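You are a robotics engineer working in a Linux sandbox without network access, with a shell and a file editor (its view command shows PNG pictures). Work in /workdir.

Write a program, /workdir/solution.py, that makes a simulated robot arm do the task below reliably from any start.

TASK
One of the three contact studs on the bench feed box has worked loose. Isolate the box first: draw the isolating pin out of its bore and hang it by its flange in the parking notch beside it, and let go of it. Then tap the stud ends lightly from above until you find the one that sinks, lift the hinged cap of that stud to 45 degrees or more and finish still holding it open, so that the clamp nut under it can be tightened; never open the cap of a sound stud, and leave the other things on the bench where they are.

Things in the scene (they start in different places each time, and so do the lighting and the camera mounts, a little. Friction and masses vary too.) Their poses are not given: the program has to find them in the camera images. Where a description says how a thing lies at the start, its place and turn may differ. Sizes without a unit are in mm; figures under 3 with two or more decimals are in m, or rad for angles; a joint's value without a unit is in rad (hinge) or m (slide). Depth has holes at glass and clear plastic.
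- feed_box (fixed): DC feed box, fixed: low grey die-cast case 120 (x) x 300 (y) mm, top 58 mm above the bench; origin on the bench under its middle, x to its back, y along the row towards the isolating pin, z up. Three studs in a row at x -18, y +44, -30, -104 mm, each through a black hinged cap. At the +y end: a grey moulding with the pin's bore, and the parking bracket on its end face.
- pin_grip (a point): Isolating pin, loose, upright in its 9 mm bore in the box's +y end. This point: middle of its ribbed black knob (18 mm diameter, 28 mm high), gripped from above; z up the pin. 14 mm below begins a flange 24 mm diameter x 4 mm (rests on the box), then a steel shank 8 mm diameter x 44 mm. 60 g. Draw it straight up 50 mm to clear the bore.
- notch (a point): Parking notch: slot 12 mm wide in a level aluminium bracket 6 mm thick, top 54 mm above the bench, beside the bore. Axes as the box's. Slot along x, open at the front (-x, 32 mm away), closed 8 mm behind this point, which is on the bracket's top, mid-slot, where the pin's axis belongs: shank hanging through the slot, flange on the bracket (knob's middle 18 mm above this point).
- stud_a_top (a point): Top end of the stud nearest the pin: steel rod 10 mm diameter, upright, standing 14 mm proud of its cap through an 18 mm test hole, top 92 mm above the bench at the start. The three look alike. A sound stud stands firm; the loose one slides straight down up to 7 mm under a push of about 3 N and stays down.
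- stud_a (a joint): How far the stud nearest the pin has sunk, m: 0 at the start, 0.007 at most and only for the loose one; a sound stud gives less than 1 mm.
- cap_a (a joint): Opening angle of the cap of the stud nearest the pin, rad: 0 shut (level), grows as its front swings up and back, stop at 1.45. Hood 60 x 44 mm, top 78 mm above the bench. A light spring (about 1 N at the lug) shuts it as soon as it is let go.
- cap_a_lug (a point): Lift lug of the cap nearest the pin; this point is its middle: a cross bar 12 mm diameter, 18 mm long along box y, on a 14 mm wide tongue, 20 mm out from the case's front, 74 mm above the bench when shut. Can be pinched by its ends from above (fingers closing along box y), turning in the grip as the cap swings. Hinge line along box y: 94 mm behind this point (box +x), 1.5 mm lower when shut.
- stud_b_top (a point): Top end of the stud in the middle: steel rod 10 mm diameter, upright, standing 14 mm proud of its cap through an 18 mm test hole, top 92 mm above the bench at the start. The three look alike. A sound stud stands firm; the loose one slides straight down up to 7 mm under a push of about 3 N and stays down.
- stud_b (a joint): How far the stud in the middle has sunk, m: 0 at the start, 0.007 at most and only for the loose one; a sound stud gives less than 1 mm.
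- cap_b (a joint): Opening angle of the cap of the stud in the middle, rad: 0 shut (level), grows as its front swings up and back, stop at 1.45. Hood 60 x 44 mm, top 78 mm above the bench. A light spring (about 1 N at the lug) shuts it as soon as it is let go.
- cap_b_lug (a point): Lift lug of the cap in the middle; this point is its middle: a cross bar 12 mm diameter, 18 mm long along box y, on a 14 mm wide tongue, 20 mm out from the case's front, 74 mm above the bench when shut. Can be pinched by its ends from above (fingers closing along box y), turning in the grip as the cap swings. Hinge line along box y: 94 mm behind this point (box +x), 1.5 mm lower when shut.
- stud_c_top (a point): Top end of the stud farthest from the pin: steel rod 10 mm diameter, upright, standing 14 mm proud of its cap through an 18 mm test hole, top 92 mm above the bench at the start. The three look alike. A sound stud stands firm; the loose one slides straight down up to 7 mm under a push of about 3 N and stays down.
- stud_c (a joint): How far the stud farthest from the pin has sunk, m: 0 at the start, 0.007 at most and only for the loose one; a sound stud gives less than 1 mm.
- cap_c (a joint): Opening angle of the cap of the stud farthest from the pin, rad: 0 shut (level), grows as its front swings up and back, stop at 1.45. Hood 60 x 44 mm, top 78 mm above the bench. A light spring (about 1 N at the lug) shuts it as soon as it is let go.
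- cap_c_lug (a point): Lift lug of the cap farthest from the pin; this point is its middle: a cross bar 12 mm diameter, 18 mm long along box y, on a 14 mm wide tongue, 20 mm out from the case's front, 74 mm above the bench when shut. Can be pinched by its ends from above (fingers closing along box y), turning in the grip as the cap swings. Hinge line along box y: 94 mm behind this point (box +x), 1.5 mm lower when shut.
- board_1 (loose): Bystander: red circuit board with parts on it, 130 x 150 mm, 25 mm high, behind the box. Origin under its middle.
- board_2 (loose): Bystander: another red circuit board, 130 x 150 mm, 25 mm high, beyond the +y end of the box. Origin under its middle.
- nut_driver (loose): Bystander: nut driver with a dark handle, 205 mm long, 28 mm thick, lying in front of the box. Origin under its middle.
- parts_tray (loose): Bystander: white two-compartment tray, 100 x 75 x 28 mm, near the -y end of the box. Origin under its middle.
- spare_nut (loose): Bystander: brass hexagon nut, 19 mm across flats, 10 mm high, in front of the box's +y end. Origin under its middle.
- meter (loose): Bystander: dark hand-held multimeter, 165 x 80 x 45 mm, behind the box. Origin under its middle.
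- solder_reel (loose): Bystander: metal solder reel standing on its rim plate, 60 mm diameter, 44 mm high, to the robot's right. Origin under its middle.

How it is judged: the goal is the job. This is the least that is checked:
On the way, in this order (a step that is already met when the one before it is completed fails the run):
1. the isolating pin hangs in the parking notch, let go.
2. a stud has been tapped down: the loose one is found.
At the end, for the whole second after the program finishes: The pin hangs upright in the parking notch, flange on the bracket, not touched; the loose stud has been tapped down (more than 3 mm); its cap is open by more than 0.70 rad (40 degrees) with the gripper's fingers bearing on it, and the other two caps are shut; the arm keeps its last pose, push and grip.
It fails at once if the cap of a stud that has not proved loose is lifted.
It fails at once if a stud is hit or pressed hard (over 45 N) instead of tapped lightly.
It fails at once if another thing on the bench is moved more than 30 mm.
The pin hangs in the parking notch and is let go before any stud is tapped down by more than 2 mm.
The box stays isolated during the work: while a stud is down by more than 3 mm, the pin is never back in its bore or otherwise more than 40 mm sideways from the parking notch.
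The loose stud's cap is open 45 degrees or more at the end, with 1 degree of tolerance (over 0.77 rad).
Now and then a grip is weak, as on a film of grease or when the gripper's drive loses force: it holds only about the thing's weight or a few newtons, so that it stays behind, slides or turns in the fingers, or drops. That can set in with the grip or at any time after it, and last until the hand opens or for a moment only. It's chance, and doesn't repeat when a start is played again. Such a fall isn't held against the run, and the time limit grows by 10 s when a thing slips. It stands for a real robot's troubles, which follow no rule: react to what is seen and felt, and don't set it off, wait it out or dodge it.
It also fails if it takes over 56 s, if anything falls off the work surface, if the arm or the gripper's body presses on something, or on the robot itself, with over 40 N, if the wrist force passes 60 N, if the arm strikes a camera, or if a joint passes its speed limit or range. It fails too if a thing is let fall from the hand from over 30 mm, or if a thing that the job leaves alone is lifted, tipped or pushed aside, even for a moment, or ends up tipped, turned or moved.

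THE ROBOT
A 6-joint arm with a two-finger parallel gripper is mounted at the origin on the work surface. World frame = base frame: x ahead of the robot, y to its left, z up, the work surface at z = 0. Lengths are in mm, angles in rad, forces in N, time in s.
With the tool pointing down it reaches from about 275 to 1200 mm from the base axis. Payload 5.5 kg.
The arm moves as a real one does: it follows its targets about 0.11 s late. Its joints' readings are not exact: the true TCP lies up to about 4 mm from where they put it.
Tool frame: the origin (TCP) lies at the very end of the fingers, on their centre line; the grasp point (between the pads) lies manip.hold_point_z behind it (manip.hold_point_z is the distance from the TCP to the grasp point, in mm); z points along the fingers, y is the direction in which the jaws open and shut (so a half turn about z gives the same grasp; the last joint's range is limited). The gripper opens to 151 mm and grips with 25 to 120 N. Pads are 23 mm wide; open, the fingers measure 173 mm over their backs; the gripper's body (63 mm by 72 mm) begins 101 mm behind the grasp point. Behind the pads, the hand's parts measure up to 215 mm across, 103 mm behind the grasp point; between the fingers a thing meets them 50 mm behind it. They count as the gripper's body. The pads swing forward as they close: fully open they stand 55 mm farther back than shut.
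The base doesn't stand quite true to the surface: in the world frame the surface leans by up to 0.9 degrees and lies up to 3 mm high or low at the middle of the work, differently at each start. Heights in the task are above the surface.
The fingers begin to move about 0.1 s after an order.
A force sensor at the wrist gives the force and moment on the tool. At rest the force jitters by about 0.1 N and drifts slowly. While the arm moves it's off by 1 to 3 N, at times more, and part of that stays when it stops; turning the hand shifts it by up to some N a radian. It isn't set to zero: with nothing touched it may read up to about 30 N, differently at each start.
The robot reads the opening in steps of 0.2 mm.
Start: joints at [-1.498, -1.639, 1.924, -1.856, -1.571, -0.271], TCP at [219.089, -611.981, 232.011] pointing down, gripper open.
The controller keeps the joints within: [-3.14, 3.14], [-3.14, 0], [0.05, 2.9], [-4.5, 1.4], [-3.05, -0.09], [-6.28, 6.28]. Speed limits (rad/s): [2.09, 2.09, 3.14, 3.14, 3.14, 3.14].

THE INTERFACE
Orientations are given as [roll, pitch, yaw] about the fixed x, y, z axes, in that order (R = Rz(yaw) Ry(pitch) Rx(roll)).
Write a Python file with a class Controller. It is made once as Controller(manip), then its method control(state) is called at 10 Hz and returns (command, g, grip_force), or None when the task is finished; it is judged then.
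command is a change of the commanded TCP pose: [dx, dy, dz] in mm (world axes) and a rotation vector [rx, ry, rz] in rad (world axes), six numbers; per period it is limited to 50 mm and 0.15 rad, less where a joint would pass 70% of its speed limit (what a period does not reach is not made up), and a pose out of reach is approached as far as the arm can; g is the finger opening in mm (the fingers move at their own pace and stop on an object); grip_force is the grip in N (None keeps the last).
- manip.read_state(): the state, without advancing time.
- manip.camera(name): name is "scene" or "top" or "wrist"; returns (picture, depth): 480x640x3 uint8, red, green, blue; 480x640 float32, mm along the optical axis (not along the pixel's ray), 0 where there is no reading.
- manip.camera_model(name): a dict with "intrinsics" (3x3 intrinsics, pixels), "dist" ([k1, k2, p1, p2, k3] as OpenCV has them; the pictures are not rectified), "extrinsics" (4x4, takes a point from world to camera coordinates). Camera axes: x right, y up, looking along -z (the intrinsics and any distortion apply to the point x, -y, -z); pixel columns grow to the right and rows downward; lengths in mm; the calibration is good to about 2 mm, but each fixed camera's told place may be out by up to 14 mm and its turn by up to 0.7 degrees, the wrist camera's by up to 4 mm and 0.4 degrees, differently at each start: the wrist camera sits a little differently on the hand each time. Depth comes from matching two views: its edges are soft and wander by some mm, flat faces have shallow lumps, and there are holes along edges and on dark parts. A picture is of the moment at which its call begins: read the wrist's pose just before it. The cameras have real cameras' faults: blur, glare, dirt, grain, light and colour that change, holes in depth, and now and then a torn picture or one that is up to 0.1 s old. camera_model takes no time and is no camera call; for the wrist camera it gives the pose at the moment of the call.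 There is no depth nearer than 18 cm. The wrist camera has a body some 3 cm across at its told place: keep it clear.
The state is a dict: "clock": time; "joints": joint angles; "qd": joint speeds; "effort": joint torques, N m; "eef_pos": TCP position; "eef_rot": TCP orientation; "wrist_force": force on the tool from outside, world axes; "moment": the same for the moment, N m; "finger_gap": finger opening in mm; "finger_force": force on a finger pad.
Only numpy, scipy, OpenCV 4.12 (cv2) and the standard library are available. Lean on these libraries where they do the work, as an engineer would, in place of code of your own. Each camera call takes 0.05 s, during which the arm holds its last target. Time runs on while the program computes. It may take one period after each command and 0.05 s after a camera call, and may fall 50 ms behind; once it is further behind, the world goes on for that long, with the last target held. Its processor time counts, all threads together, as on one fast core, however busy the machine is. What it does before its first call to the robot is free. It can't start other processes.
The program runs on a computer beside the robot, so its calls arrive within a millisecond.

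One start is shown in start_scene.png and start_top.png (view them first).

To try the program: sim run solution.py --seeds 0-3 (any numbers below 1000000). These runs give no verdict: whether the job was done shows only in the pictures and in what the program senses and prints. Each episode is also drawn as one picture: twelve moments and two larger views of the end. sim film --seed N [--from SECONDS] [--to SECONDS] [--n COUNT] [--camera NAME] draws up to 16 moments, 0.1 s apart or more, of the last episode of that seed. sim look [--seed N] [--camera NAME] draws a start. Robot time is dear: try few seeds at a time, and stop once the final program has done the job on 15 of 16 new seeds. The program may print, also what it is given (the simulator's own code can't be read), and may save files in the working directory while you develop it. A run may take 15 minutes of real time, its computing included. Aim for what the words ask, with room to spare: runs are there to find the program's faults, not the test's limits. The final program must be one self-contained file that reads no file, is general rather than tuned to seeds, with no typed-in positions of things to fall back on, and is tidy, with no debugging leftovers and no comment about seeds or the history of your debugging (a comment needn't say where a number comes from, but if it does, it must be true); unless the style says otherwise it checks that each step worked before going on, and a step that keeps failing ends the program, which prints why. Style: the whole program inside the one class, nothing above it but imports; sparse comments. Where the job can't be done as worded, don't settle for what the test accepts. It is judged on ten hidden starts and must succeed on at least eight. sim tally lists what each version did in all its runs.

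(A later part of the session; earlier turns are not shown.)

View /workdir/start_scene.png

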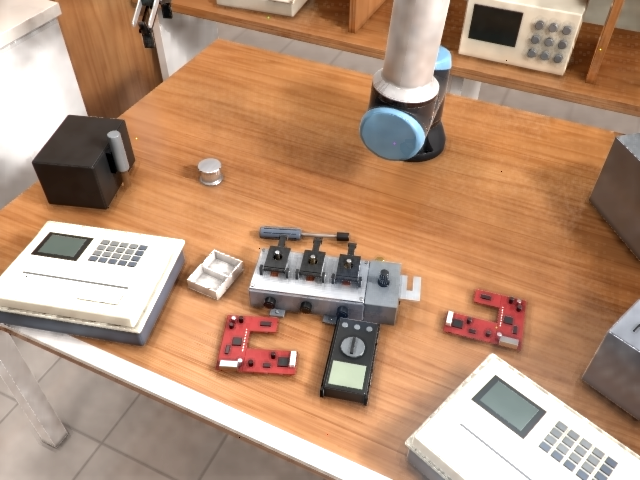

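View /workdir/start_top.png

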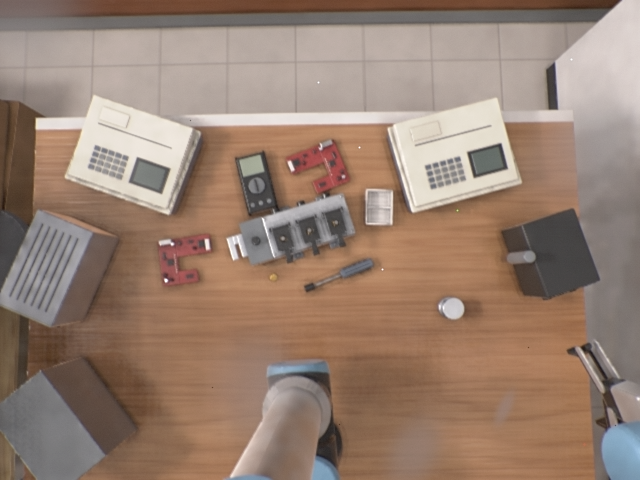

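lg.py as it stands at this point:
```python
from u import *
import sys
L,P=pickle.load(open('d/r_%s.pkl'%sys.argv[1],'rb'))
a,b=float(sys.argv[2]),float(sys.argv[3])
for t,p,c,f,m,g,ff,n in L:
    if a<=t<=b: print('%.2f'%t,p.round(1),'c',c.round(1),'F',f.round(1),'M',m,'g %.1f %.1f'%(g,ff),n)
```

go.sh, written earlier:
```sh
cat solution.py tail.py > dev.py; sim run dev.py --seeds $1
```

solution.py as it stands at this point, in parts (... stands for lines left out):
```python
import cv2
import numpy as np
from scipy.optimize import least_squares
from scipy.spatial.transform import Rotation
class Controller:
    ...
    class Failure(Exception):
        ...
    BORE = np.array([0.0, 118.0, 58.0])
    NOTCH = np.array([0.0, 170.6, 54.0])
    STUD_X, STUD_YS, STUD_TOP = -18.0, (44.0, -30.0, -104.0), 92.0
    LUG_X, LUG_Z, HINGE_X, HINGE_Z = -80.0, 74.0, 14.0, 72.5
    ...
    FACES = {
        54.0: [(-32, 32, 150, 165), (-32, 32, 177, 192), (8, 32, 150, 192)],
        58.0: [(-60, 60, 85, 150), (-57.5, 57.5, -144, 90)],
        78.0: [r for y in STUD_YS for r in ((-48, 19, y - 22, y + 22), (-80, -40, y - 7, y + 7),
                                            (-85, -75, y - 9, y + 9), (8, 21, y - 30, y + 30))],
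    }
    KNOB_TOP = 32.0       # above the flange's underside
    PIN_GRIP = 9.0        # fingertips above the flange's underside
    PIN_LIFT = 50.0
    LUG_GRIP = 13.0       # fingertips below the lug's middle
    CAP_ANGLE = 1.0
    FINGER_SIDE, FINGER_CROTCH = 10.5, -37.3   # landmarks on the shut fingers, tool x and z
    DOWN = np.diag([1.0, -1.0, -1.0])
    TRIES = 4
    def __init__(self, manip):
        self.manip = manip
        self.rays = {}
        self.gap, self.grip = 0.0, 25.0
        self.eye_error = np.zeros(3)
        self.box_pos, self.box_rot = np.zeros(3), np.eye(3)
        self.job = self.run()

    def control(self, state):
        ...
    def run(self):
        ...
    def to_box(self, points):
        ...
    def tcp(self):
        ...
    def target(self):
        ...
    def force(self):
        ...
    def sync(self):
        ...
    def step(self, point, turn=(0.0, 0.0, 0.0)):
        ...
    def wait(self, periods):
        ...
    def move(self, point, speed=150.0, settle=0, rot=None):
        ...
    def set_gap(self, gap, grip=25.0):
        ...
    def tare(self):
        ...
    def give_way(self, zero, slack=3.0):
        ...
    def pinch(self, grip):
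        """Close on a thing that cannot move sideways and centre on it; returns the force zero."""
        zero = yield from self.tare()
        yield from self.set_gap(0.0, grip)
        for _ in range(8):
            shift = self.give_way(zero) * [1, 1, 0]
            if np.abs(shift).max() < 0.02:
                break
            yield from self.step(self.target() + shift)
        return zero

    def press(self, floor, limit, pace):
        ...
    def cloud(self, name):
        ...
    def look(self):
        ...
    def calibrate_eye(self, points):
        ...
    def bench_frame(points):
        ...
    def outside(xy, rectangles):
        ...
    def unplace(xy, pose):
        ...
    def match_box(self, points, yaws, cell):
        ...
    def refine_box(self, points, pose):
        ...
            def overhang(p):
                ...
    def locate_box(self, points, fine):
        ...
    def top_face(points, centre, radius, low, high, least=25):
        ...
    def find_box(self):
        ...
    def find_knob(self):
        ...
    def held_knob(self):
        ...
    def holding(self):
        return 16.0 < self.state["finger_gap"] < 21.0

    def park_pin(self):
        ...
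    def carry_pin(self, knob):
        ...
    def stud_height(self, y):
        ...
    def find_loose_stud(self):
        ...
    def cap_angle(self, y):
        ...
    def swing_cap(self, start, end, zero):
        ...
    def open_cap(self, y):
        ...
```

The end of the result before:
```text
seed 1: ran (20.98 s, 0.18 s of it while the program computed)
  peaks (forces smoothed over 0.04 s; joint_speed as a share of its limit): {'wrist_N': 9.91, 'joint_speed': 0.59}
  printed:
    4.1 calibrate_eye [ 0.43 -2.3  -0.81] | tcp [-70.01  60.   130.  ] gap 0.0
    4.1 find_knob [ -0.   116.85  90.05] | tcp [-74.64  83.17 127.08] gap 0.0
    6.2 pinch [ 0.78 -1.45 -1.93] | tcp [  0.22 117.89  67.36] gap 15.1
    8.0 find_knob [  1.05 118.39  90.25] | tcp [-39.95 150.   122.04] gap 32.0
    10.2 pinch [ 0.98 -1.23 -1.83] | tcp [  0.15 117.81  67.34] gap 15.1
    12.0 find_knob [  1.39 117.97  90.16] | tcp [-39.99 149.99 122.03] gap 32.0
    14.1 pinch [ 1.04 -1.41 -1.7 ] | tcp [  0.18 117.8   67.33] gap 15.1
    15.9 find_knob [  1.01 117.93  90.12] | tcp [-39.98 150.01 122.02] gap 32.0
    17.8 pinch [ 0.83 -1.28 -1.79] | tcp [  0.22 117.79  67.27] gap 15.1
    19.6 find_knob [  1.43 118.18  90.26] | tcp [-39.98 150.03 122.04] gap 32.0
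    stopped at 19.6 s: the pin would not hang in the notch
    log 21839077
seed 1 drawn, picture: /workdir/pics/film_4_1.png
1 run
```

```bash
cd /workdir; python3 lg.py 21839077 4.5 7.2
```

```text
4.58 [-60.3  89.7 123.3] c [-29.  104.5 114.2] F [ 0.  -2.4 -0.8] M [-0.12  0.15 -0.01] g 30.4 0.0 park_pin/carry_pin/move
4.68 [-46.3  96.2 119.4] c [-14.1 111.4 110. ] F [ 0.7 -2.4 -2.1] M [-0.08  0.06 -0.02] g 39.9 0.0 park_pin/carry_pin/move
4.78 [-30.5 103.5 114.9] c [ -3.7 116.3 107. ] F [ 0.9 -1.9 -2.2] M [-0.02 -0.04 -0.02] g 39.9 0.0 park_pin/carry_pin/move
4.88 [-16.1 110.3 110.7] c [ -0. 118. 106.] F [ 1.5 -1.5 -2.1] M [ 0.03 -0.15 -0.02] g 39.9 0.0 park_pin/carry_pin/move
4.98 [ -5.9 115.2 107.7] c [  0.  118.  102.3] F [ 1.1 -1.6 -1.5] M [ 0.07 -0.22 -0.02] g 39.9 0.0 park_pin/carry_pin/move
5.08 [ -1.1 117.4 105.7] c [ -0.  118.   92.5] F [ 1.4 -0.6 -1.4] M [ 0.04 -0.16 -0.02] g 39.9 0.0 park_pin/carry_pin/move
5.18 [  0.1 117.9 101.6] c [ -0.  118.   80.5] F [ 1.1 -1.3 -0.3] M [-0.01 -0.07 -0.02] g 39.9 0.0 park_pin/carry_pin/move
5.28 [  0.3 118.   92.8] c [  0.  118.   70.7] F [ 0.5 -1.7 -1.7] M [-0.02 -0.04 -0.02] g 39.9 0.0 park_pin/carry_pin/move
5.38 [  0.1 118.   81.8] c [  0. 118.  67.] F [ 0.5 -1.8 -2.6] M [-0.02 -0.03 -0.03] g 39.9 0.0 park_pin/carry_pin/move
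5.48 [ -0.2 118.   72.4] c [  0. 118.  67.] F [ 0.8 -1.1 -2.9] M [-0.02 -0.01 -0.01] g 39.9 0.0 park_pin/carry_pin/move/wait
5.58 [ -0.3 118.   68. ] c [  0. 118.  67.] F [ 0.9 -1.3 -2.5] M [-0.02 -0.02 -0.03] g 39.9 0.0 park_pin/carry_pin/pinch/tare/wait
5.68 [ -0.2 118.   67.1] c [  0. 118.  67.] F [ 0.7 -1.4 -2. ] M [-0.01 -0.03 -0.02] g 39.9 0.0 park_pin/carry_pin/pinch/tare/wait
5.78 [ -0. 118.  67.] c [  0. 118.  67.] F [ 0.9 -1.5 -1.9] M [-0.02 -0.04 -0.03] g 39.9 0.0 park_pin/carry_pin/pinch/set_gap/wait
5.88 [  0. 118.  67.] c [  0. 118.  67.] F [ 0.6 -1.4 -1.7] M [-0.02 -0.02 -0.02] g 39.9 0.0 park_pin/carry_pin/pinch/set_gap/wait
5.98 [ -0. 118.  67.] c [  0. 118.  67.] F [ 0.6 -1.5 -1.7] M [-0.02 -0.03 -0.02] g 25.8 0.0 park_pin/carry_pin/pinch/set_gap/wait
6.08 [  0.3 117.9  67.4] c [  0. 118.  67.] F [-3.6 -2.7  7.1] M [-0.42  1.81 -0.01] g 15.1 39.4 park_pin/carry_pin/pinch/set_gap/wait
6.18 [  0.2 117.9  67.4] c [  0. 118.  67.] F [-3.1 -2.7  6.6] M [-0.48  1.51 -0.01] g 15.1 39.4 park_pin/set_gap/wait
6.28 [  0.2 117.9  67.4] c [  0. 118.  67.] F [-3.  -2.5  6.3] M [-0.48  1.51 -0.  ] g 15.1 39.4 park_pin/set_gap/wait
6.38 [  0. 118.  67.] c [  0. 118.  67.] F [ 0.7 -1.3 -1.9] M [-0.02 -0.03 -0.02] g 29.4 0.0 park_pin/set_gap/wait
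6.48 [  0. 118.  67.] c [  0. 118.  67.] F [ 0.9 -1.4 -1.8] M [-0.01 -0.03 -0.02] g 32.0 0.0 park_pin/set_gap/wait
6.58 [ -0. 118.  67.] c [  0.  118.   70.9] F [ 0.7 -1.5 -1.7] M [-0.02 -0.03 -0.02] g 32.0 0.0 park_pin/move
6.68 [ -0.1 118.   67.6] c [  0.  118.   81.2] F [ 0.4 -1.6 -2.5] M [-0.02 -0.02 -0.01] g 32.0 0.0 park_pin/move
6.78 [ -0.3 118.   71.6] c [  0.  118.   93.8] F [ 0.4 -1.1 -3.4] M [-0.02 -0.01 -0.01] g 32.0 0.0 park_pin/move
6.88 [ -0.2 118.   80.8] c [  0.  118.  104.1] F [ 1.2 -1.4 -2.9] M [-0.02 -0.03 -0.02] g 32.0 0.0 park_pin/move
6.98 [  0.  118.   92.4] c [  0. 118. 108.] F [ 0.7 -1.6 -1.9] M [-0.03 -0.04 -0.02] g 32.0 0.0 park_pin/move
7.08 [  0.3 117.9 102.3] c [ -2.7 120.1 108.9] F [ 0.8 -1.4 -0.5] M [-0.02 -0.04 -0.03] g 32.0 0.0 park_pin/move
7.18 [ -0.1 118.4 107.2] c [-10.  126.  111.5] F [ 0.8 -1.6 -1.7] M [-0.07 -0.09 -0.03] g 32.0 0.0 park_pin/move
```

```bash
cd /workdir; python3 - <<'E'
s=open('solution.py').read()
s=s.replace("""        return 16.0 < self.state["finger_gap"] < 21.0""","""        return max(12.0, self.pinched - 2.0) < self.state["finger_gap"] < 21.0""")
s=s.replace("""            yield from self.step(self.target() + shift)
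        return zero""","""            yield from self.step(self.target() + shift)
        self.pinched = self.state["finger_gap"]
        return zero""")
s=s.replace("self.gap, self.grip = 0.0, 25.0","self.gap, self.grip, self.pinched = 0.0, 25.0, 0.0")
open('solution.py','w').write(s)
E
sh go.sh 1
```

```text
seed 1: ran (26.69 s, 0.19 s of it while the program computed)
  peaks (forces smoothed over 0.04 s; joint_speed as a share of its limit): {'wrist_N': 14.48, 'joint_speed': 0.59}
  printed:
    4.0 calibrate_eye [ 0.35 -2.34 -0.72] | tcp [-70.01  60.   130.  ] gap 0.0
    4.0 find_knob [  0.23 117.5   89.94] | tcp [-74.73  83.24 126.97] gap 0.0
    6.2 pinch [ 0.6  -1.54 -1.89] | tcp [  0.23 117.91  67.37] gap 15.1
    7.6 held_knob 22.78 | tcp [ -0.05 118.   116.94] gap 15.1
    10.0 press None | tcp [ -0.1  170.59  94.92] gap 15.1
    11.5 press 63.43 | tcp [ -0.05 170.59  63.43] gap 15.1
    13.2 find_knob [  1.29 170.43  86.02] | tcp [-39.98 149.99 122.02] gap 32.0
    15.8 press 90.71 | tcp [-17.91  44.    90.71] gap 0.0
    20.0 press 83.82 | tcp [-17.86 -30.09  83.82] gap 0.0
    21.3 stud_height 6.91 | tcp [-79.99 -29.99 108.02] gap 0.0
    22.7 pinch [ 1.03 -1.52 -1.7 ] | tcp [-79.97 -30.18  61.17] gap 16.3
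    25.0 swing_cap None | tcp [-36.45 -30.19 139.01] gap 16.3
    25.3 cap_angle 0.96 | tcp [-35.87 -30.17 139.34] gap 16.3
    done: the stud at y = -30 mm is loose, its cap held at 55 degrees
    log 21849370
seed 1 drawn, picture: /workdir/pics/film_5_1.png
1 run
```

View /workdir/pics/film_5_1.png

```bash
cd /workdir; python3 lg.py 21849370 6 26 | cut -c1-150
```

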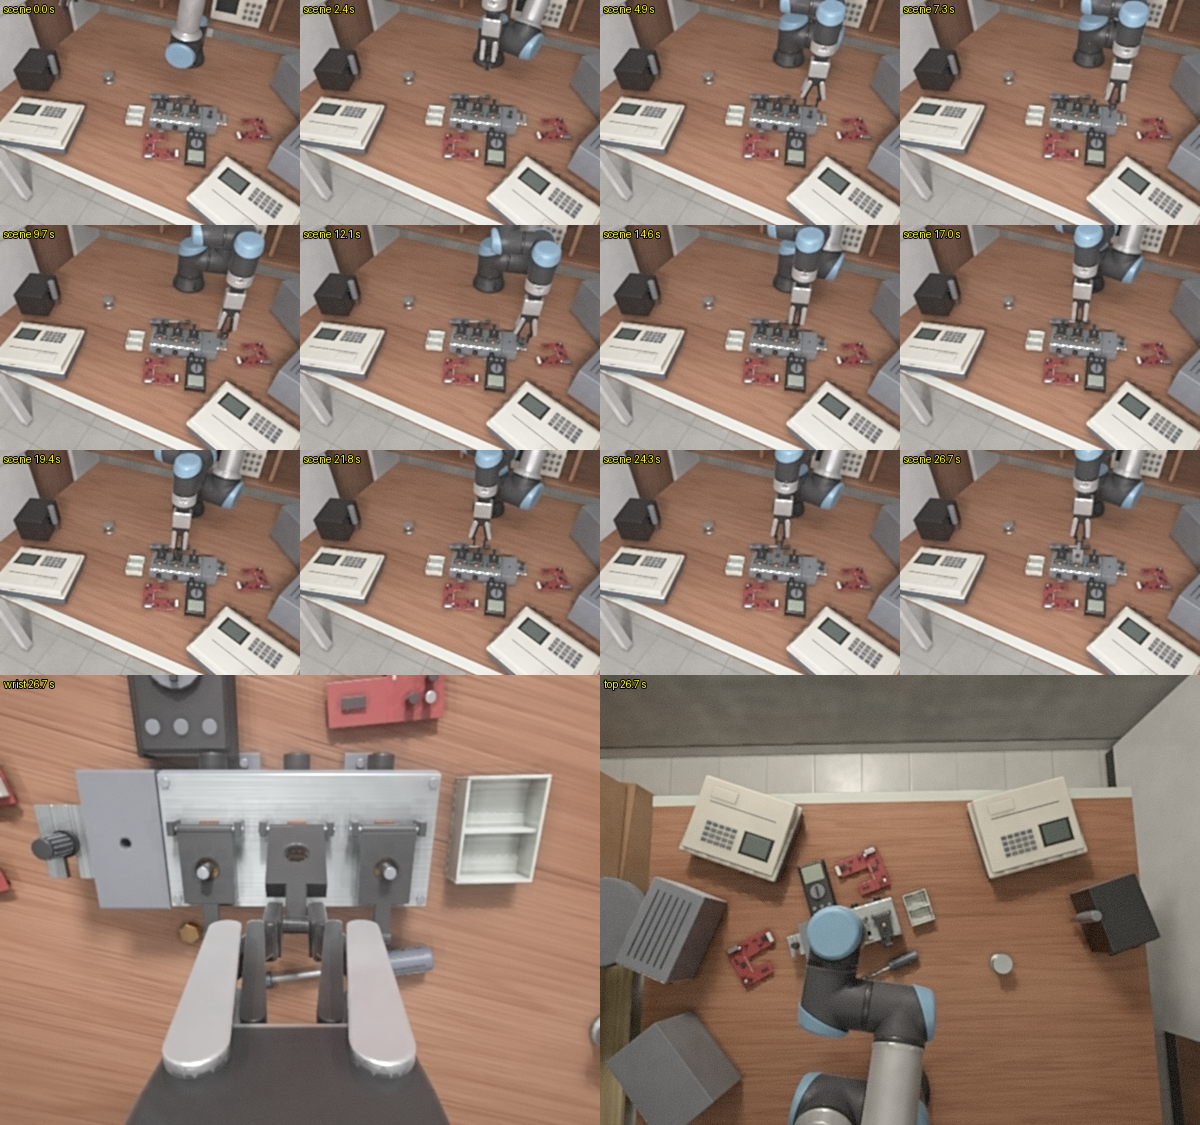

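```text
6.09 [  0.3 117.9  67.4] c [ -0. 118.  67.] F [-3.7 -2.2  7. ] M [-0.34  1.84 -0.01] g 15.1 39.4 park_pin/carry_pin/pinch/set_gap/wait
6.19 [  0.2 117.9  67.4] c [ -0.  118.   67.9] F [-3.1 -2.4  6.6] M [-0.4   1.55 -0.01] g 15.1 39.4 park_pin/carry_pin
6.29 [  0.2 117.9  67.5] c [ -0.  118.   70.3] F [-0.6 -2.3  1. ] M [-0.45  0.56 -0.01] g 15.1 39.7 park_pin/carry_pin
6.39 [ -0.1 117.9  68. ] c [ -0.  118.   74.3] F [ 0.9 -2.7 -3.8] M [-0.64 -0.14 -0.02] g 15.1 39.9 park_pin/carry_pin
6.49 [ -0.2 117.9  70.3] c [ -0.  118.   79.5] F [ 1.3 -3.2 -4.3] M [-0.61 -0.16 -0.02] g 15.1 40.0 park_pin/carry_pin
6.59 [ -0.2 117.9  74.1] c [ -0.  118.   85.5] F [ 1.1 -2.8 -3.9] M [-0.57 -0.13 -0.03] g 15.1 40.0 park_pin/carry_pin
6.69 [ -0.2 117.9  79.1] c [ -0. 118.  92.] F [ 0.5 -2.8 -3. ] M [-0.5  -0.08 -0.02] g 15.1 40.0 park_pin/carry_pin
6.79 [ -0.1 117.9  85. ] c [ -0.  118.   98.5] F [ 0.9 -2.4 -4. ] M [-0.44 -0.04 -0.02] g 15.1 40.0 park_pin/carry_pin
6.89 [ -0.1 117.9  91.4] c [ -0.  118.  104.5] F [ 0.8 -2.7 -3.5] M [-0.4  -0.02 -0.02] g 15.1 40.0 park_pin/carry_pin
6.99 [ -0.1 118.   97.8] c [ -0.  118.  109.7] F [ 1.  -2.2 -3.2] M [-0.36 -0.02 -0.02] g 15.1 40.0 park_pin/carry_pin
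7.09 [ -0.  117.9 103.8] c [ -0.  118.  113.7] F [ 0.8 -1.9 -3. ] M [-0.3   0.   -0.03] g 15.1 40.0 park_pin/carry_pin
7.19 [ -0. 118. 109.] c [ -0.  118.  116.1] F [ 0.5 -1.6 -2.9] M [-0.22  0.02 -0.03] g 15.1 40.0 park_pin/carry_pin
7.29 [ -0. 118. 113.] c [ -0. 118. 117.] F [ 0.8 -2.  -2.5] M [-0.02 -0.04 -0.02] g 15.1 40.0 park_pin/carry_pin
7.39 [  0.  118.  115.6] c [ -0. 118. 117.] F [ 0.6 -1.8 -2.4] M [-0.02 -0.03 -0.02] g 15.1 40.0 park_pin/carry_pin/wait
7.49 [ -0.  118.  116.7] c [ -0. 118. 117.] F [ 0.8 -1.4 -2.5] M [-0.02 -0.02 -0.01] g 15.1 40.0 park_pin/carry_pin/wait
7.59 [ -0.1 118.  116.9] c [ -0.  119.6 117. ] F [ 0.6 -1.4 -2.7] M [-0.02 -0.03 -0.02] g 15.1 40.0 park_pin/carry_pin/move
7.74 [ -0.1 118.3 116.9] c [ -0.  124.2 117. ] F [ 0.8 -1.8 -2.2] M [-0.06 -0.03 -0.03] g 15.1 40.0 park_pin/carry_pin/move
7.84 [ -0.1 120.  117. ] c [ -0.  131.1 117. ] F [ 0.7 -1.4 -2.4] M [-0.1  -0.03 -0.02] g 15.1 40.0 park_pin/carry_pin/move
7.94 [ -0.  124.3 117. ] c [ -0.  139.7 117. ] F [ 1.2 -2.4 -1.9] M [-0.09 -0.03 -0.02] g 15.1 40.0 park_pin/carry_pin/move
8.04 [ -0.  131.  116.9] c [ -0.  148.9 117. ] F [ 0.4 -1.7 -2.8] M [-0.08 -0.04 -0.02] g 15.1 40.0 park_pin/carry_pin/move
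8.14 [ -0.  139.2 116.9] c [ -0.  157.4 117. ] F [ 1.1 -1.6 -2.2] M [-0.04 -0.03 -0.02] g 15.1 40.0 park_pin/carry_pin/move
8.24 [ -0.  148.1 116.9] c [ -0.  164.4 117. ] F [ 0.6 -1.1 -2.9] M [-0.   -0.03 -0.03] g 15.1 40.0 park_pin/carry_pin/move
8.34 [ -0.  156.5 117. ] c [ -0. 169. 117.] F [ 0.9 -1.9 -2.8] M [ 0.02 -0.02 -0.02] g 15.1 40.0 park_pin/carry_pin/move
8.44 [ -0.1 163.4 116.9] c [ -0.  170.6 117. ] F [ 0.7 -1.  -2.8] M [ 0.05 -0.03 -0.02] g 15.1 40.0 park_pin/carry_pin/move
8.54 [ -0.1 168.  116.9] c [ -0.  170.6 117. ] F [ 0.8 -0.7 -2.9] M [ 0.07 -0.03 -0.02] g 15.1 40.0 park_pin/carry_pin/move/wait
8.64 [ -0.1 170.1 116.9] c [ -0.  170.6 117. ] F [ 0.6 -1.1 -2.5] M [ 0.04 -0.03 -0.02] g 15.1 40.0 park_pin/carry_pin/press/tare/wait
8.74 [ -0.1 170.5 116.9] c [ -0.  170.6 117. ] F [ 0.8 -1.6 -2.6] M [-0.01 -0.02 -0.02] g 15.1 40.0 park_pin/carry_pin/press/tare/wait
8.84 [ -0.1 170.6 117. ] c [ -0.  170.6 114.5] F [ 0.9 -1.5 -2.4] M [-0.02 -0.03 -0.02] g 15.1 40.0 park_pin/carry_pin/press
8.94 [  0.  170.6 116.6] c [ -0.  170.6 112. ] F [ 0.6 -1.6 -2.2] M [-0.02 -0.03 -0.02] g 15.1 40.0 park_pin/carry_pin/press
9.04 [  0.1 170.6 114.7] c [ -0.  170.6 109.5] F [ 0.9 -1.7 -2.7] M [-0.02 -0.02 -0.02] g 15.1 40.0 park_pin/carry_pin/press
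9.14 [ -0.  170.6 112.2] c [ -0.  170.6 107. ] F [ 1.  -1.4 -2.2] M [-0.02 -0.04 -0.03] g 15.1 40.0 park_pin/carry_pin/press
9.24 [ -0.1 170.6 109.6] c [ -0.  170.6 104.5] F [ 1.1 -1.3 -2.4] M [-0.01 -0.04 -0.02] g 15.1 40.0 park_pin/carry_pin/press
9.34 [ -0.  170.6 107.1] c [ -0.  170.6 102. ] F [ 0.6 -1.5 -2.4] M [-0.02 -0.03 -0.02] g 15.1 40.0 park_pin/carry_pin/press
9.44 [ -0.  170.6 104.7] c [ -0.  170.6  99.5] F [ 0.7 -1.4 -2.3] M [-0.03 -0.03 -0.02] g 15.1 40.0 park_pin/carry_pin/press
9.54 [ -0.1 170.6 102.1] c [ -0.  170.6  97. ] F [ 1.  -1.2 -2.4] M [-0.02 -0.03 -0.02] g 15.1 40.0 park_pin/carry_pin/press
9.64 [ -0.1 170.6  99.6] c [ -0.  170.6  95. ] F [ 0.8 -1.6 -2.5] M [-0.03 -0.03 -0.02] g 15.1 40.0 park_pin/carry_pin/press
9.74 [ -0.1 170.6  97.2] c [ -0.  170.6  95. ] F [ 1.  -1.6 -1.9] M [-0.02 -0.04 -0.02] g 15.1 40.0 park_pin/carry_pin/press
9.84 [ -0.1 170.6  95.4] c [ -0.  170.6  95. ] F [ 0.7 -1.5 -2.5] M [-0.02 -0.03 -0.02] g 15.1 40.0 park_pin/carry_pin/press
9.94 [ -0.2 170.6  95. ] c [ -0.  170.6  95. ] F [ 0.6 -1.3 -2.6] M [-0.02 -0.03 -0.02] g 15.1 40.0 park_pin/carry_pin/press
10.04 [ -0.1 170.6  94.9] c [ -0.  170.6  93.1] F [ 0.7 -1.7 -2.6] M [-0.02 -0.02 -0.02] g 15.1 40.0 park_pin/carry_pin/move
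10.14 [ -0.  170.6  94.7] c [ -0.  170.6  88. ] F [ 0.9 -1.8 -2. ] M [-0.02 -0.03 -0.02] g 15.1 40.0 park_pin/carry_pin/move
10.24 [  0.1 170.6  92.7] c [ -0.  170.6  81. ] F [ 1.  -1.6 -1.5] M [-0.02 -0.03 -0.01] g 15.1 40.0 park_pin/carry_pin/move
10.34 [  0.1 170.6  88. ] c [ -0.  170.6  74. ] F [ 1.3 -2.  -1.9] M [-0.02 -0.04 -0.02] g 15.1 40.0 park_pin/carry_pin/move
10.44 [  0.  170.6  81.5] c [ -0.  170.6  68.9] F [ 0.9 -1.5 -1.6] M [-0.02 -0.02 -0.02] g 15.1 40.0 park_pin/carry_pin/move
10.54 [ -0.1 170.6  74.8] c [ -0.  170.6  67. ] F [ 0.6 -1.7 -3.3] M [-0.02 -0.03 -0.02] g 15.1 40.0 park_pin/carry_pin/move
10.64 [ -0.2 170.6  69.7] c [ -0.  170.6  67. ] F [ 0.8 -1.9 -3.3] M [-0.02 -0.01 -0.02] g 15.1 40.0 park_pin/carry_pin/press/tare/wait
10.74 [ -0.3 170.6  67.4] c [ -0.  170.6  67. ] F [ 1.1 -1.6 -2.9] M [-0.03 -0.03 -0.03] g 15.1 40.0 park_pin/carry_pin/press/tare/wait
10.84 [ -0.1 170.6  67. ] c [ -0.  170.6  66.4] F [ 0.9 -1.6 -2.5] M [-0.02 -0.04 -0.02] g 15.1 40.0 park_pin/carry_pin/press
10.94 [ -0.1 170.6  66.8] c [ -0.  170.6  65.8] F [ 1.1 -1.4 -2.1] M [-0.02 -0.03 -0.02] g 15.1 40.0 park_pin/carry_pin/press
11.04 [ -0.  170.6  66.4] c [ -0.  170.6  65.2] F [ 0.8 -1.7 -2.5] M [-0.02 -0.03 -0.02] g 15.1 40.0 park_pin/carry_pin/press
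11.14 [ -0.1 170.6  65.8] c [ -0.  170.6  64.6] F [ 1.2 -1.4 -2.7] M [-0.02 -0.03 -0.02] g 15.1 40.0 park_pin/carry_pin/press
11.24 [ -0.1 170.6  65.2] c [ -0.  170.6  64. ] F [ 0.9 -1.3 -2.7] M [-0.02 -0.03 -0.02] g 15.1 40.0 park_pin/carry_pin/press
11.34 [ -0.  170.6  64.6] c [ -0.  170.6  63.4] F [ 0.8 -1.4 -2.6] M [-0.03 -0.03 -0.02] g 15.1 40.0 park_pin/carry_pin/press
11.44 [ -0.1 170.6  64. ] c [ -0.  170.6  62.8] F [ 0.9 -1.9 -2.5] M [-0.02 -0.03 -0.02] g 15.1 40.0 park_pin/carry_pin/press
11.54 [ -0.  170.6  63.4] c [ -0.  170.6  62.8] F [-1.  -1.9  3.1] M [-0.13  0.65 -0.02] g 15.1 40.6 park_pin/set_gap/wait
11.64 [  0.1 170.6  63.3] c [ -0.  170.6  62.8] F [-6.2 -2.2 12.4] M [-0.21  2.82 -0.01] g 15.1 41.7 park_pin/set_gap/wait
11.74 [ -0.  170.6  62.9] c [ -0.  170.6  62.8] F [ 1.1 -1.7 -1.8] M [-0.02 -0.03 -0.02] g 29.4 0.0 park_pin/set_gap/wait
11.84 [ -0.  170.6  62.8] c [ -0.  170.6  62.8] F [ 0.8 -1.8 -1.8] M [-0.02 -0.03 -0.03] g 32.0 0.0 park_pin/set_gap/wait
11.94 [ -0.  170.6  62.8] c [ -0.  170.6  67.1] F [ 0.8 -1.6 -1.9] M [-0.02 -0.02 -0.02] g 32.0 0.0 park_pin/move
12.04 [ -0.2 170.6  63.5] c [ -0.  170.6  78.4] F [ 1.3 -1.8 -2.6] M [-0.03 -0.02 -0.02] g 32.0 0.0 park_pin/move
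12.14 [ -0.3 170.6  67.9] c [ -0.  170.6  92.4] F [ 1.  -1.1 -3.5] M [-0.01 -0.01 -0.01] g 32.0 0.0 park_pin/move
12.24 [ -0.2 170.6  78. ] c [ -0.  170.6 103.7] F [ 0.9 -1.3 -2.1] M [-0.02 -0.03 -0.01] g 32.0 0.0 park_pin/move
12.34 [  0.  170.6  90.9] c [ -0.  170.6 108. ] F [ 1.5 -2.1 -2. ] M [-0.02 -0.04 -0.02] g 32.0 0.0 park_pin/move
12.44 [  0.3 170.6 101.7] c [ -3.8 168.6 109.3] F [ 1.1 -1.9 -0.5] M [-0.02 -0.05 -0.02] g 32.0 0.0 park_pin/move
12.54 [ -0.3 170.2 107.2] c [-13.8 163.5 112.8] F [ 1.3 -1.1 -1.1] M [ 0.03 -0.13 -0.02] g 32.0 0.0 park_pin/move
12.64 [ -4.6 168.1 109.6] c [-26.2 157.1 117.2] F [ 2.  -0.9 -1.8] M [ 0.06 -0.19 -0.01] g 32.0 0.0 park_pin/move
12.74 [-13.7 163.5 112.8] c [-36.2 152.  120.7] F [ 0.8 -1.7 -1.3] M [ 0.02 -0.12 -0.02] g 32.0 0.0 park_pin/move
12.84 [-24.9 157.7 116.8] c [-40. 150. 122.] F [ 1.2 -1.3 -1.5] M [-0.04  0.01 -0.02] g 32.0 0.0 park_pin/move
12.94 [-34.2 153.  120. ] c [-40. 150. 122.] F [ 0.7 -1.6 -1.2] M [-0.1   0.13 -0.02] g 32.0 0.0 park_pin/move/wait
13.04 [-38.7 150.6 121.7] c [-40. 150. 122.] F [ 0.1 -1.7 -1.2] M [-0.08  0.09 -0.03] g 32.0 0.0 park_pin/move/wait
13.14 [-39.7 150.1 122. ] c [-40. 150. 122.] F [ 0.9 -1.3 -1.5] M [-0.03 -0.01 -0.02] g 32.0 0.0 park_pin/move/wait
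13.24 [-40. 150. 122.] c [-39.2 146.  121.5] F [ 0.9 -1.6 -1.7] M [-0.02 -0.03 -0.02] g 32.0 0.0 find_loose_stud/move
13.39 [-39.8 149.3 121.9] c [-36.8 134.5 119.9] F [ 0.8 -0.6 -1.9] M [ 0.08 -0.01 -0.02] g 32.0 0.0 find_loose_stud/move
13.49 [-38.9 144.9 121.4] c [-33.2 117.3 117.7] F [ 0.  -0.3 -1.7] M [ 0.19  0.01 -0.02] g 17.7 0.0 find_loose_stud/move
13.59 [-36.6 134.1 119.9] c [-29.  97. 115.] F [ 0.2 -0.9 -2.1] M [ 0.17  0.   -0.02] g 1.7 0.0 find_loose_stud/move
13.69 [-33.2 118.  117.8] c [-24.8  76.7 112.3] F [ 1.  -1.3 -2.4] M [ 0.1  -0.01 -0.02] g 0.0 0.0 find_loose_stud/move
13.79 [-29.1  98.6 115.2] c [-21.2  59.5 110.1] F [ 1.2 -1.7 -1.9] M [ 0.   -0.02 -0.02] g 0.0 0.0 find_loose_stud/move
13.89 [-25.   78.9 112.6] c [-18.8  48.  108.5] F [ 0.9 -2.8 -2.2] M [-0.08 -0.04 -0.02] g 0.0 0.0 find_loose_stud/move
13.99 [-21.6  62.  110.4] c [-18.  44. 108.] F [ 1.7 -2.5 -1.9] M [-0.17 -0.07 -0.02] g 0.0 0.0 find_loose_stud/move
14.09 [-19.3  50.5 108.8] c [-18.   44.  104.9] F [ 1.3 -2.5 -1.7] M [-0.23 -0.07 -0.01] g 0.0 0.0 find_loose_stud/move
14.19 [-18.2  45.3 107.7] c [-18.   44.   98.6] F [ 1.6 -2.5 -0.7] M [-0.16 -0.07 -0.01] g 0.0 0.0 find_loose_stud/move
14.29 [-17.8  44.1 104.6] c [-18.   44.   95.5] F [ 0.9 -1.1 -0.8] M [-0.04 -0.04 -0.02] g 0.0 0.0 find_loose_stud/move
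14.39 [-18.   44.   99.6] c [-18.   44.   95.5] F [ 0.7 -1.6 -2. ] M [-0.02 -0.02 -0.02] g 0.0 0.0 find_loose_stud/move/wait
14.49 [-18.1  44.   96.3] c [-18.   44.   95.5] F [ 0.9 -1.2 -2.3] M [-0.01 -0.02 -0.02] g 0.0 0.0 find_loose_stud/press/tare/wait
14.59 [-18.1  44.   95.5] c [-18.   44.   95.5] F [ 1.  -1.3 -1.9] M [-0.02 -0.03 -0.02] g 0.0 0.0 find_loose_stud/press/tare/wait
14.69 [-18.   44.   95.5] c [-18.  44.  95.] F [ 1.  -1.5 -2. ] M [-0.02 -0.03 -0.01] g 0.0 0.0 find_loose_stud/press
14.79 [-18.   44.   95.4] c [-18.   44.   94.5] F [ 1.1 -1.6 -1.7] M [-0.01 -0.03 -0.02] g 0.0 0.0 find_loose_stud/press
14.89 [-18.  44.  95.] c [-18.  44.  94.] F [ 1.1 -1.4 -2. ] M [-0.02 -0.03 -0.02] g 0.0 0.0 find_loose_stud/press
14.99 [-18.   44.   94.5] c [-18.   44.   93.5] F [ 1.  -1.3 -1.7] M [-0.02 -0.04 -0.02] g 0.0 0.0 find_loose_stud/press
15.09 [-18.   44.   94.1] c [-18.  44.  93.] F [ 0.8 -1.7 -1.6] M [-0.02 -0.03 -0.03] g 0.0 0.0 find_loose_stud/press
15.19 [-18.   44.   93.6] c [-18.   44.   92.5] F [ 0.7 -1.6 -1.9] M [-0.02 -0.04 -0.03] g 0.0 0.0 find_loose_stud/press
15.29 [-18.  44.  93.] c [-18.  44.  92.] F [ 0.8 -1.5 -1.9] M [-0.01 -0.03 -0.02] g 0.0 0.0 find_loose_stud/press
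15.39 [-18.   44.   92.6] c [-18.   44.   91.5] F [ 0.8 -1.6 -1.8] M [-0.02 -0.03 -0.02] g 0.0 0.0 find_loose_stud/press
15.49 [-18.  44.  92.] c [-18.  44.  91.] F [ 0.9 -1.7 -1.8] M [-0.02 -0.04 -0.03] g 0.0 0.0 find_loose_stud/press
15.59 [-18.   44.   91.5] c [-18.   44.   90.5] F [ 0.8 -1.6 -2. ] M [-0.02 -0.02 -0.02] g -0.0 0.0 find_loose_stud/press
15.69 [-18.   44.   91.1] c [-18.  44.  90.] F [ 0.3 -1.5  0.1] M [ 0.    0.22 -0.02] g 0.0 1.1 find_loose_stud/press
15.79 [-17.9  44.   90.7] c [-18.   44.   92.6] F [-3.1 -0.9  6.3] M [ 0.23  1.57 -0.01] g 0.0 4.1 find_loose_stud/move
15.89 [-18.   44.   90.8] c [-18.  44.  99.] F [-1.  -1.  -0.7] M [ 0.14  0.59 -0.01] g 0.0 0.9 find_loose_stud/move
15.99 [-18.1  44.   93.1] c [-18.   44.  105.4] F [ 0.7 -1.8 -2.7] M [-0.02 -0.02 -0.02] g 0.0 0.0 find_loose_stud/move
16.09 [-18.1  44.   98.5] c [-18.  44. 108.] F [ 0.3 -1.9 -2.4] M [-0.01 -0.04 -0.03] g 0.0 0.0 find_loose_stud/move
16.19 [-17.9  44.  104.3] c [-18.   40.3 108. ] F [ 0.7 -1.5 -1.5] M [-0.02 -0.03 -0.02] g 0.0 0.0 find_loose_stud/move
16.29 [-17.8  43.3 107.3] c [-18.   30.1 108. ] F [ 1.1 -0.7 -1.3] M [ 0.07 -0.03 -0.02] g -0.0 0.0 find_loose_stud/move
16.39 [-17.9  39.3 107.9] c [-18.   15.2 108. ] F [ 1.1 -0.1 -1.9] M [ 0.16 -0.02 -0.02] g -0.0 0.0 find_loose_stud/move
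16.49 [-17.9  29.9 108. ] c [-18.   -1.2 108. ] F [ 0.5 -0.4 -2. ] M [ 0.14 -0.03 -0.01] g -0.0 0.0 find_loose_stud/move
16.59 [-17.9  16.  108. ] c [-18.  -16.1 108. ] F [ 0.6 -0.5 -2. ] M [ 0.06 -0.02 -0.01] g 0.0 0.0 find_loose_stud/move
16.69 [-17.8   0.3 108. ] c [-18.  -26.3 108. ] F [ 1.5 -2.  -1.7] M [-0.04 -0.03 -0.02] g 0.0 0.0 find_loose_stud/move
16.79 [-17.9 -14.1 108. ] c [-18. -30. 108.] F [ 0.7 -1.9 -1.9] M [-0.13 -0.03 -0.02] g 0.0 0.0 find_loose_stud/move
16.89 [-17.9 -24.2 108. ] c [-18.  -30.  104.9] F [ 1.4 -2.6 -1.8] M [-0.22 -0.03 -0.02] g 0.0 0.0 find_loose_stud/move
16.99 [-17.9 -28.9 107.6] c [-18.  -30.   98.6] F [ 0.7 -2.1 -1.1] M [-0.15 -0.04 -0.02] g 0.0 0.0 find_loose_stud/move
17.09 [-17.8 -29.9 104.6] c [-18.  -30.   95.5] F [ 0.8 -1.6 -1.4] M [-0.04 -0.03 -0.02] g 0.0 0.0 find_loose_stud/move
17.19 [-18.  -30.   99.5] c [-18.  -30.   95.5] F [ 1.1 -0.8 -2.9] M [-0.02 -0.02 -0.02] g 0.0 0.0 find_loose_stud/move/wait
17.29 [-18.1 -30.   96.3] c [-18.  -30.   95.5] F [ 0.9 -1.8 -2.5] M [-0.02 -0.02 -0.01] g 0.0 0.0 find_loose_stud/press/tare/wait
17.39 [-18.1 -30.   95.6] c [-18.  -30.   95.5] F [ 1.1 -1.8 -2.1] M [-0.02 -0.02 -0.01] g 0.0 0.0 find_loose_stud/press/tare/wait
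17.49 [-18.  -30.   95.5] c [-18. -30.  95.] F [ 1.2 -1.7 -1.8] M [-0.02 -0.03 -0.02] g 0.0 0.0 find_loose_stud/press
17.59 [-18.  -30.   95.4] c [-18.  -30.   94.5] F [ 1.1 -1.5 -1.8] M [-0.02 -0.03 -0.03] g 0.0 0.0 find_loose_stud/press
17.69 [-18. -30.  95.] c [-18. -30.  94.] F [ 1.1 -1.2 -2. ] M [-0.02 -0.03 -0.02] g 0.0 0.0 find_loose_stud/press
17.79 [-18.  -30.   94.6] c [-18.  -30.   93.5] F [ 1.1 -1.4 -1.9] M [-0.02 -0.03 -0.02] g 0.0 0.0 find_loose_stud/press
17.89 [-18.  -30.   94.1] c [-18. -30.  93.] F [ 1.  -1.3 -1.5] M [-0.02 -0.03 -0.02] g -0.0 0.0 find_loose_stud/press
17.99 [-18.  -30.   93.5] c [-18.  -30.   92.5] F [ 0.9 -1.3 -1.9] M [-0.02 -0.03 -0.02] g 0.0 0.0 find_loose_stud/press
18.09 [-18. -30.  93.] c [-18. -30.  92.] F [ 1.  -1.7 -1.6] M [-0.01 -0.02 -0.01] g 0.0 0.0 find_loose_stud/press
18.19 [-18.  -30.   92.6] c [-18.  -30.   91.5] F [ 1.  -1.6 -1.4] M [-0.03 -0.03 -0.02] g 0.0 0.0 find_loose_stud/press
18.29 [-18.  -30.   92.1] c [-18. -30.  91.] F [ 0.9 -1.7 -1.8] M [-0.01 -0.03 -0.02] g -0.0 0.0 find_loose_stud/press
18.39 [-18.  -30.   91.6] c [-18.  -30.   90.5] F [ 1.1 -1.7 -1.8] M [-0.02 -0.03 -0.02] g 0.0 0.0 find_loose_stud/press
18.49 [-18. -30.  91.] c [-18. -30.  90.] F [ 0.2 -1.3  0.3] M [ 0.01  0.13 -0.03] g 0.0 1.1 find_loose_stud/press
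18.59 [-17.9 -30.   90.7] c [-18.  -30.   89.5] F [-0.3 -1.   0.3] M [ 0.12  0.41 -0.02] g 0.0 1.1 find_loose_stud/press
18.69 [-18.  -30.   90.1] c [-18. -30.  89.] F [ 0.1 -1.4  0.3] M [ 0.11  0.4  -0.03] g 0.0 1.1 find_loose_stud/press
18.79 [-18.  -30.   89.6] c [-18.  -30.   88.5] F [-0.3 -1.2  0.3] M [ 0.11  0.41 -0.02] g 0.0 1.1 find_loose_stud/press
18.89 [-18.  -30.   89.1] c [-18. -30.  88.] F [-0.2 -1.3  0.4] M [ 0.12  0.39 -0.02] g 0.0 1.1 find_loose_stud/press
18.99 [-17.9 -30.   88.7] c [-18.  -30.   87.5] F [-0.  -1.3  0.3] M [ 0.12  0.39 -0.03] g 0.0 1.1 find_loose_stud/press
19.09 [-18.  -30.   88.1] c [-18. -30.  87.] F [-0.2 -1.5  0.3] M [ 0.12  0.39 -0.02] g 0.0 1.1 find_loose_stud/press
19.19 [-18.  -30.   87.6] c [-18.  -30.   86.5] F [-0.1 -1.3  0.4] M [ 0.13  0.38 -0.02] g 0.0 1.1 find_loose_stud/press
19.29 [-18.  -30.   87.1] c [-18. -30.  86.] F [ 0.1 -1.3  0.1] M [ 0.12  0.38 -0.01] g 0.0 1.1 find_loose_stud/press
19.39 [-18.  -30.   86.6] c [-18.  -30.   85.5] F [ 0.2 -1.5  0.2] M [ 0.13  0.38 -0.02] g 0.0 1.1 find_loose_stud/press
19.49 [-18.  -30.   86.1] c [-18. -30.  85.] F [ 0.1 -1.4  0.5] M [ 0.14  0.37 -0.03] g 0.0 1.1 find_loose_stud/press
19.59 [-18.  -30.   85.6] c [-18.  -30.   84.5] F [-0.2 -1.5  0.3] M [ 0.13  0.37 -0.02] g 0.0 1.1 find_loose_stud/press
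19.69 [-18.  -30.   85.1] c [-18. -30.  84.] F [-0.4 -1.4  0.6] M [ 0.14  0.36 -0.02] g 0.0 1.1 find_loose_stud/press
19.79 [-17.9 -30.   84.6] c [-18.  -30.   83.5] F [-0.1 -1.4  0.1] M [ 0.14  0.36 -0.03] g 0.0 1.1 find_loose_stud/press
19.89 [-17.9 -30.   84.1] c [-18. -30.  83.] F [-0.1 -1.   0.1] M [ 0.14  0.34 -0.02] g 0.0 1.1 find_loose_stud/press
19.99 [-17.9 -30.1  83.8] c [-18.  -30.   86.7] F [-4.7  0.   9.8] M [ 0.67  2.14 -0.02] g 0.0 5.8 find_loose_stud/move
20.09 [-17.9 -30.   84.1] c [-18.  -30.   95.5] F [-0.1 -0.7 -1.5] M [ 0.24  0.32 -0.03] g 0.0 0.6 find_loose_stud/move
20.19 [-18.2 -29.9  87.3] c [-18.  -30.  104.3] F [ 0.6 -1.  -2.6] M [-0.01 -0.02 -0.02] g 0.0 0.0 find_loose_stud/move
20.29 [-18.1 -29.9  94.9] c [-18. -30. 108.] F [ 1.1 -1.1 -2.5] M [-0.01 -0.03 -0.02] g 0.0 0.0 find_loose_stud/move
20.39 [-17.8 -30.1 102.8] c [-22.2 -30.  108. ] F [ 1.2 -1.9 -0.8] M [-0.02 -0.04 -0.02] g 0.0 0.0 find_loose_stud/move
20.49 [-18.4 -30.2 107.1] c [-33.5 -30.  108. ] F [ 1.7 -1.6 -1.3] M [-0.02 -0.14 -0.03] g -0.0 0.0 find_loose_stud/move
20.59 [-23.1 -30.1 108. ] c [-49. -30. 108.] F [ 1.8 -2.2 -1.7] M [-0.02 -0.23 -0.02] g 0.0 0.0 find_loose_stud/move
20.69 [-33.6 -30.1 108.1] c [-64.5 -30.  108. ] F [ 1.6 -1.7 -1.5] M [-0.02 -0.17 -0.02] g 0.0 0.0 find_loose_stud/move
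20.79 [-48.  -30.1 108.1] c [-75.8 -30.  108. ] F [ 1.1 -1.1 -1.2] M [-0.02 -0.05 -0.01] g 0.0 0.0 find_loose_stud/move
20.89 [-62.6 -30.1 108.1] c [-80. -30. 108.] F [-0.5 -2.6 -2. ] M [-0.01  0.08 -0.02] g -0.0 0.0 find_loose_stud/move
20.99 [-73.5 -30.  108.1] c [-80. -30. 108.] F [ 0.  -1.4 -2.3] M [ 0.    0.16 -0.02] g 0.0 0.0 find_loose_stud/move/wait
21.09 [-78.7 -30.  108. ] c [-80. -30. 108.] F [ 0.2 -1.7 -2. ] M [-0.01  0.11 -0.02] g 0.0 0.0 find_loose_stud/move/wait
21.19 [-79.8 -30.  108.1] c [-80. -30. 108.] F [ 1.1 -1.5 -2. ] M [-0.02  0.   -0.02] g 0.0 0.0 find_loose_stud/move/wait
21.29 [-80. -30. 108.] c [-80. -30. 104.] F [ 1.3 -1.6 -1.8] M [-0.02 -0.02 -0.02] g 0.0 0.0 open_cap/move
21.44 [-79.9 -30.1 107.4] c [-80. -30. 100.] F [ 1.  -1.7 -1.3] M [-0.02 -0.04 -0.02] g 0.0 0.0 open_cap/move
21.54 [-79.9 -30.  104.2] c [-80.  -30.   96.3] F [ 0.9 -1.4 -1.7] M [-0.01 -0.02 -0.01] g 14.3 0.0 open_cap/move
21.64 [-80.  -30.  100.4] c [-80.  -30.   86.5] F [ 1.1 -1.4 -1.5] M [-0.01 -0.02 -0.02] g 30.4 0.0 open_cap/move
21.74 [-79.8 -30.1  95.6] c [-80.  -30.   74.5] F [ 0.6 -1.8 -0.5] M [-0.02 -0.04 -0.02] g 36.1 0.0 open_cap/move
21.84 [-79.8 -30.1  86.8] c [-80.  -30.   64.7] F [ 0.9 -1.6 -0.8] M [-0.01 -0.02 -0.01] g 36.1 0.0 open_cap/move
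21.94 [-79.9 -30.1  75.8] c [-80. -30.  61.] F [ 1.1 -1.6 -2.4] M [-0.01 -0.02 -0.01] g 36.1 0.0 open_cap/move
22.04 [-80.1 -30.   66.5] c [-80. -30.  61.] F [ 1.1 -1.6 -2.8] M [-0.01 -0.   -0.02] g 36.1 0.0 open_cap/move/wait
22.14 [-80.3 -29.9  62. ] c [-80. -30.  61.] F [ 1.1 -1.2 -2.8] M [-0.02 -0.02 -0.02] g 36.1 0.0 open_cap/pinch/tare/wait
22.24 [-80.1 -29.9  61.1] c [-80. -30.  61.] F [ 1.  -1.5 -1.8] M [-0.01 -0.04 -0.02] g 36.1 0.0 open_cap/pinch/tare/wait
22.34 [-80. -30.  61.] c [-80. -30.  61.] F [ 1.  -1.5 -1.6] M [-0.02 -0.03 -0.03] g 36.1 0.0 open_cap/pinch/set_gap/wait
22.44 [-80. -30.  61.] c [-80. -30.  61.] F [ 1.1 -1.6 -1.7] M [-0.02 -0.03 -0.02] g 36.1 0.0 open_cap/pinch/set_gap/wait
22.54 [-80. -30.  61.] c [-80. -30.  61.] F [ 1.  -1.3 -1.5] M [-0.01 -0.03 -0.02] g 21.7 0.0 open_cap/pinch/set_gap/wait
22.64 [-80.  -30.1  61.2] c [-80. -30.  61.] F [-2.5 -1.7  3.8] M [-0.12  1.24 -0.03] g 16.3 25.6 open_cap/pinch/set_gap/wait
22.74 [-80.  -30.2  61.2] c [-80.  -30.   61.5] F [-2.4 -1.9  3.4] M [-0.14  1.21 -0.02] g 16.3 25.5 open_cap/swing_cap
22.84 [-80.  -30.2  61.2] c [-80.  -30.   62.8] F [-1.3 -1.8  1.7] M [-0.24  0.84 -0.03] g 16.3 25.3 open_cap/swing_cap
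22.94 [-80.1 -30.   61.6] c [-79.9 -30.   64.9] F [ 1.  -2.4 -2.4] M [-0.51  0.01 -0.02] g 16.3 24.8 open_cap/swing_cap
23.04 [-80.  -30.   62.8] c [-79.7 -30.   67.9] F [ 1.1 -2.5 -3.3] M [-0.51 -0.09 -0.02] g 16.3 24.8 open_cap/swing_cap
23.14 [-79.9 -30.   64.9] c [-79.3 -30.   71.6] F [ 1.6 -2.6 -4. ] M [-0.51 -0.17 -0.02] g 16.3 24.9 open_cap/swing_cap
23.24 [-79.8 -30.   67.7] c [-78.6 -30.   75.9] F [ 1.8 -3.  -4.5] M [-0.54 -0.2  -0.03] g 16.3 24.9 open_cap/swing_cap
23.34 [-79.4 -30.   71.3] c [-77.6 -30.   80.8] F [ 0.8 -2.7 -4.6] M [-0.55 -0.12 -0.03] g 16.3 24.9 open_cap/swing_cap
23.44 [-78.7 -30.   75.5] c [-76.2 -30.   86.1] F [ 1.1 -2.9 -4.9] M [-0.57  0.03 -0.01] g 16.3 24.9 open_cap/swing_cap
23.54 [-77.8 -30.   80.3] c [-74.4 -30.   91.7] F [ 1.  -2.7 -4.7] M [-0.6   0.13 -0.03] g 16.3 24.9 open_cap/swing_cap
23.64 [-76.5 -30.   85.5] c [-72.1 -30.   97.4] F [ 0.1 -3.  -4.6] M [-0.62  0.25 -0.02] g 16.3 24.9 open_cap/swing_cap
23.74 [-74.7 -30.   91. ] c [-69.3 -30.  103.1] F [-0.2 -3.4 -4.5] M [-0.64  0.39 -0.02] g 16.3 24.9 open_cap/swing_cap
23.84 [-72.4 -30.   96.7] c [-66.2 -30.  108.7] F [-0.4 -3.5 -4.2] M [-0.65  0.53 -0.02] g 16.3 24.9 open_cap/swing_cap
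23.94 [-69.7 -30.  102.4] c [-62.6 -30.  114. ] F [-0.1 -3.1 -4.1] M [-0.66  0.67 -0.03] g 16.3 24.9 open_cap/swing_cap
24.04 [-66.7 -30.  107.9] c [-58.9 -30.  118.9] F [-0.6 -3.  -3.9] M [-0.71  0.82 -0.03] g 16.3 24.9 open_cap/swing_cap
24.14 [-63.2 -30.1 113.2] c [-55.1 -30.  123.4] F [-1.3 -2.8 -3.5] M [-0.76  0.88 -0.02] g 16.3 24.9 open_cap/swing_cap
24.24 [-59.5 -30.1 118.2] c [-51.2 -30.  127.3] F [-1.5 -3.8 -3.2] M [-0.79  1.03 -0.02] g 16.3 24.9 open_cap/swing_cap
24.34 [-55.7 -30.1 122.7] c [-47.5 -30.  130.6] F [-1.6 -4.6 -2.9] M [-0.83  1.12 -0.03] g 16.3 24.9 open_cap/swing_cap
24.44 [-51.9 -30.1 126.6] c [-44.2 -30.  133.4] F [-2.  -3.9 -2.6] M [-0.87  1.25 -0.02] g 16.3 24.9 open_cap/swing_cap
24.54 [-48.2 -30.1 130.1] c [-41.2 -30.  135.6] F [-1.9 -4.2 -2.7] M [-0.91  1.31 -0.03] g 16.3 24.9 open_cap/swing_cap
24.64 [-44.9 -30.1 132.9] c [-38.8 -30.  137.3] F [-2.4 -3.8 -2.5] M [-0.93  1.38 -0.03] g 16.3 25.0 open_cap/swing_cap
24.74 [-41.9 -30.1 135.2] c [-37.  -30.  138.5] F [-2.  -3.8 -2. ] M [-0.95  1.44 -0.02] g 16.3 25.0 open_cap/swing_cap
24.84 [-39.5 -30.2 137. ] c [-35.9 -30.  139.2] F [-3.1 -3.9 -1. ] M [-0.97  1.61 -0.03] g 16.3 25.1 open_cap/swing_cap
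24.94 [-37.6 -30.2 138.3] c [-35.6 -30.  139.5] F [-2.4 -3.9 -1.3] M [-1.    1.53 -0.02] g 16.3 25.1 open_cap/swing_cap
25.04 [-36.4 -30.2 139. ] c [-35.6 -30.  139.5] F [-2.7 -4.2 -0.8] M [-1.06  1.53 -0.03] g 16.3 25.1 open_cap/wait
25.14 [-36.  -30.2 139.3] c [-35.6 -30.  139.5] F [-2.2 -4.3 -1.1] M [-1.08  1.42 -0.02] g 16.3 25.1 open_cap/wait
25.24 [-35.9 -30.2 139.3] c [-35.6 -30.  139.5] F [-2.5 -4.3 -1. ] M [-1.09  1.5  -0.02] g 16.3 25.1 open_cap/wait
25.34 [-35.9 -30.2 139.3] c [-35.6 -30.  139.5] F [-2.5 -4.2 -1.1] M [-1.1   1.49 -0.03] g 16.3 25.1
```

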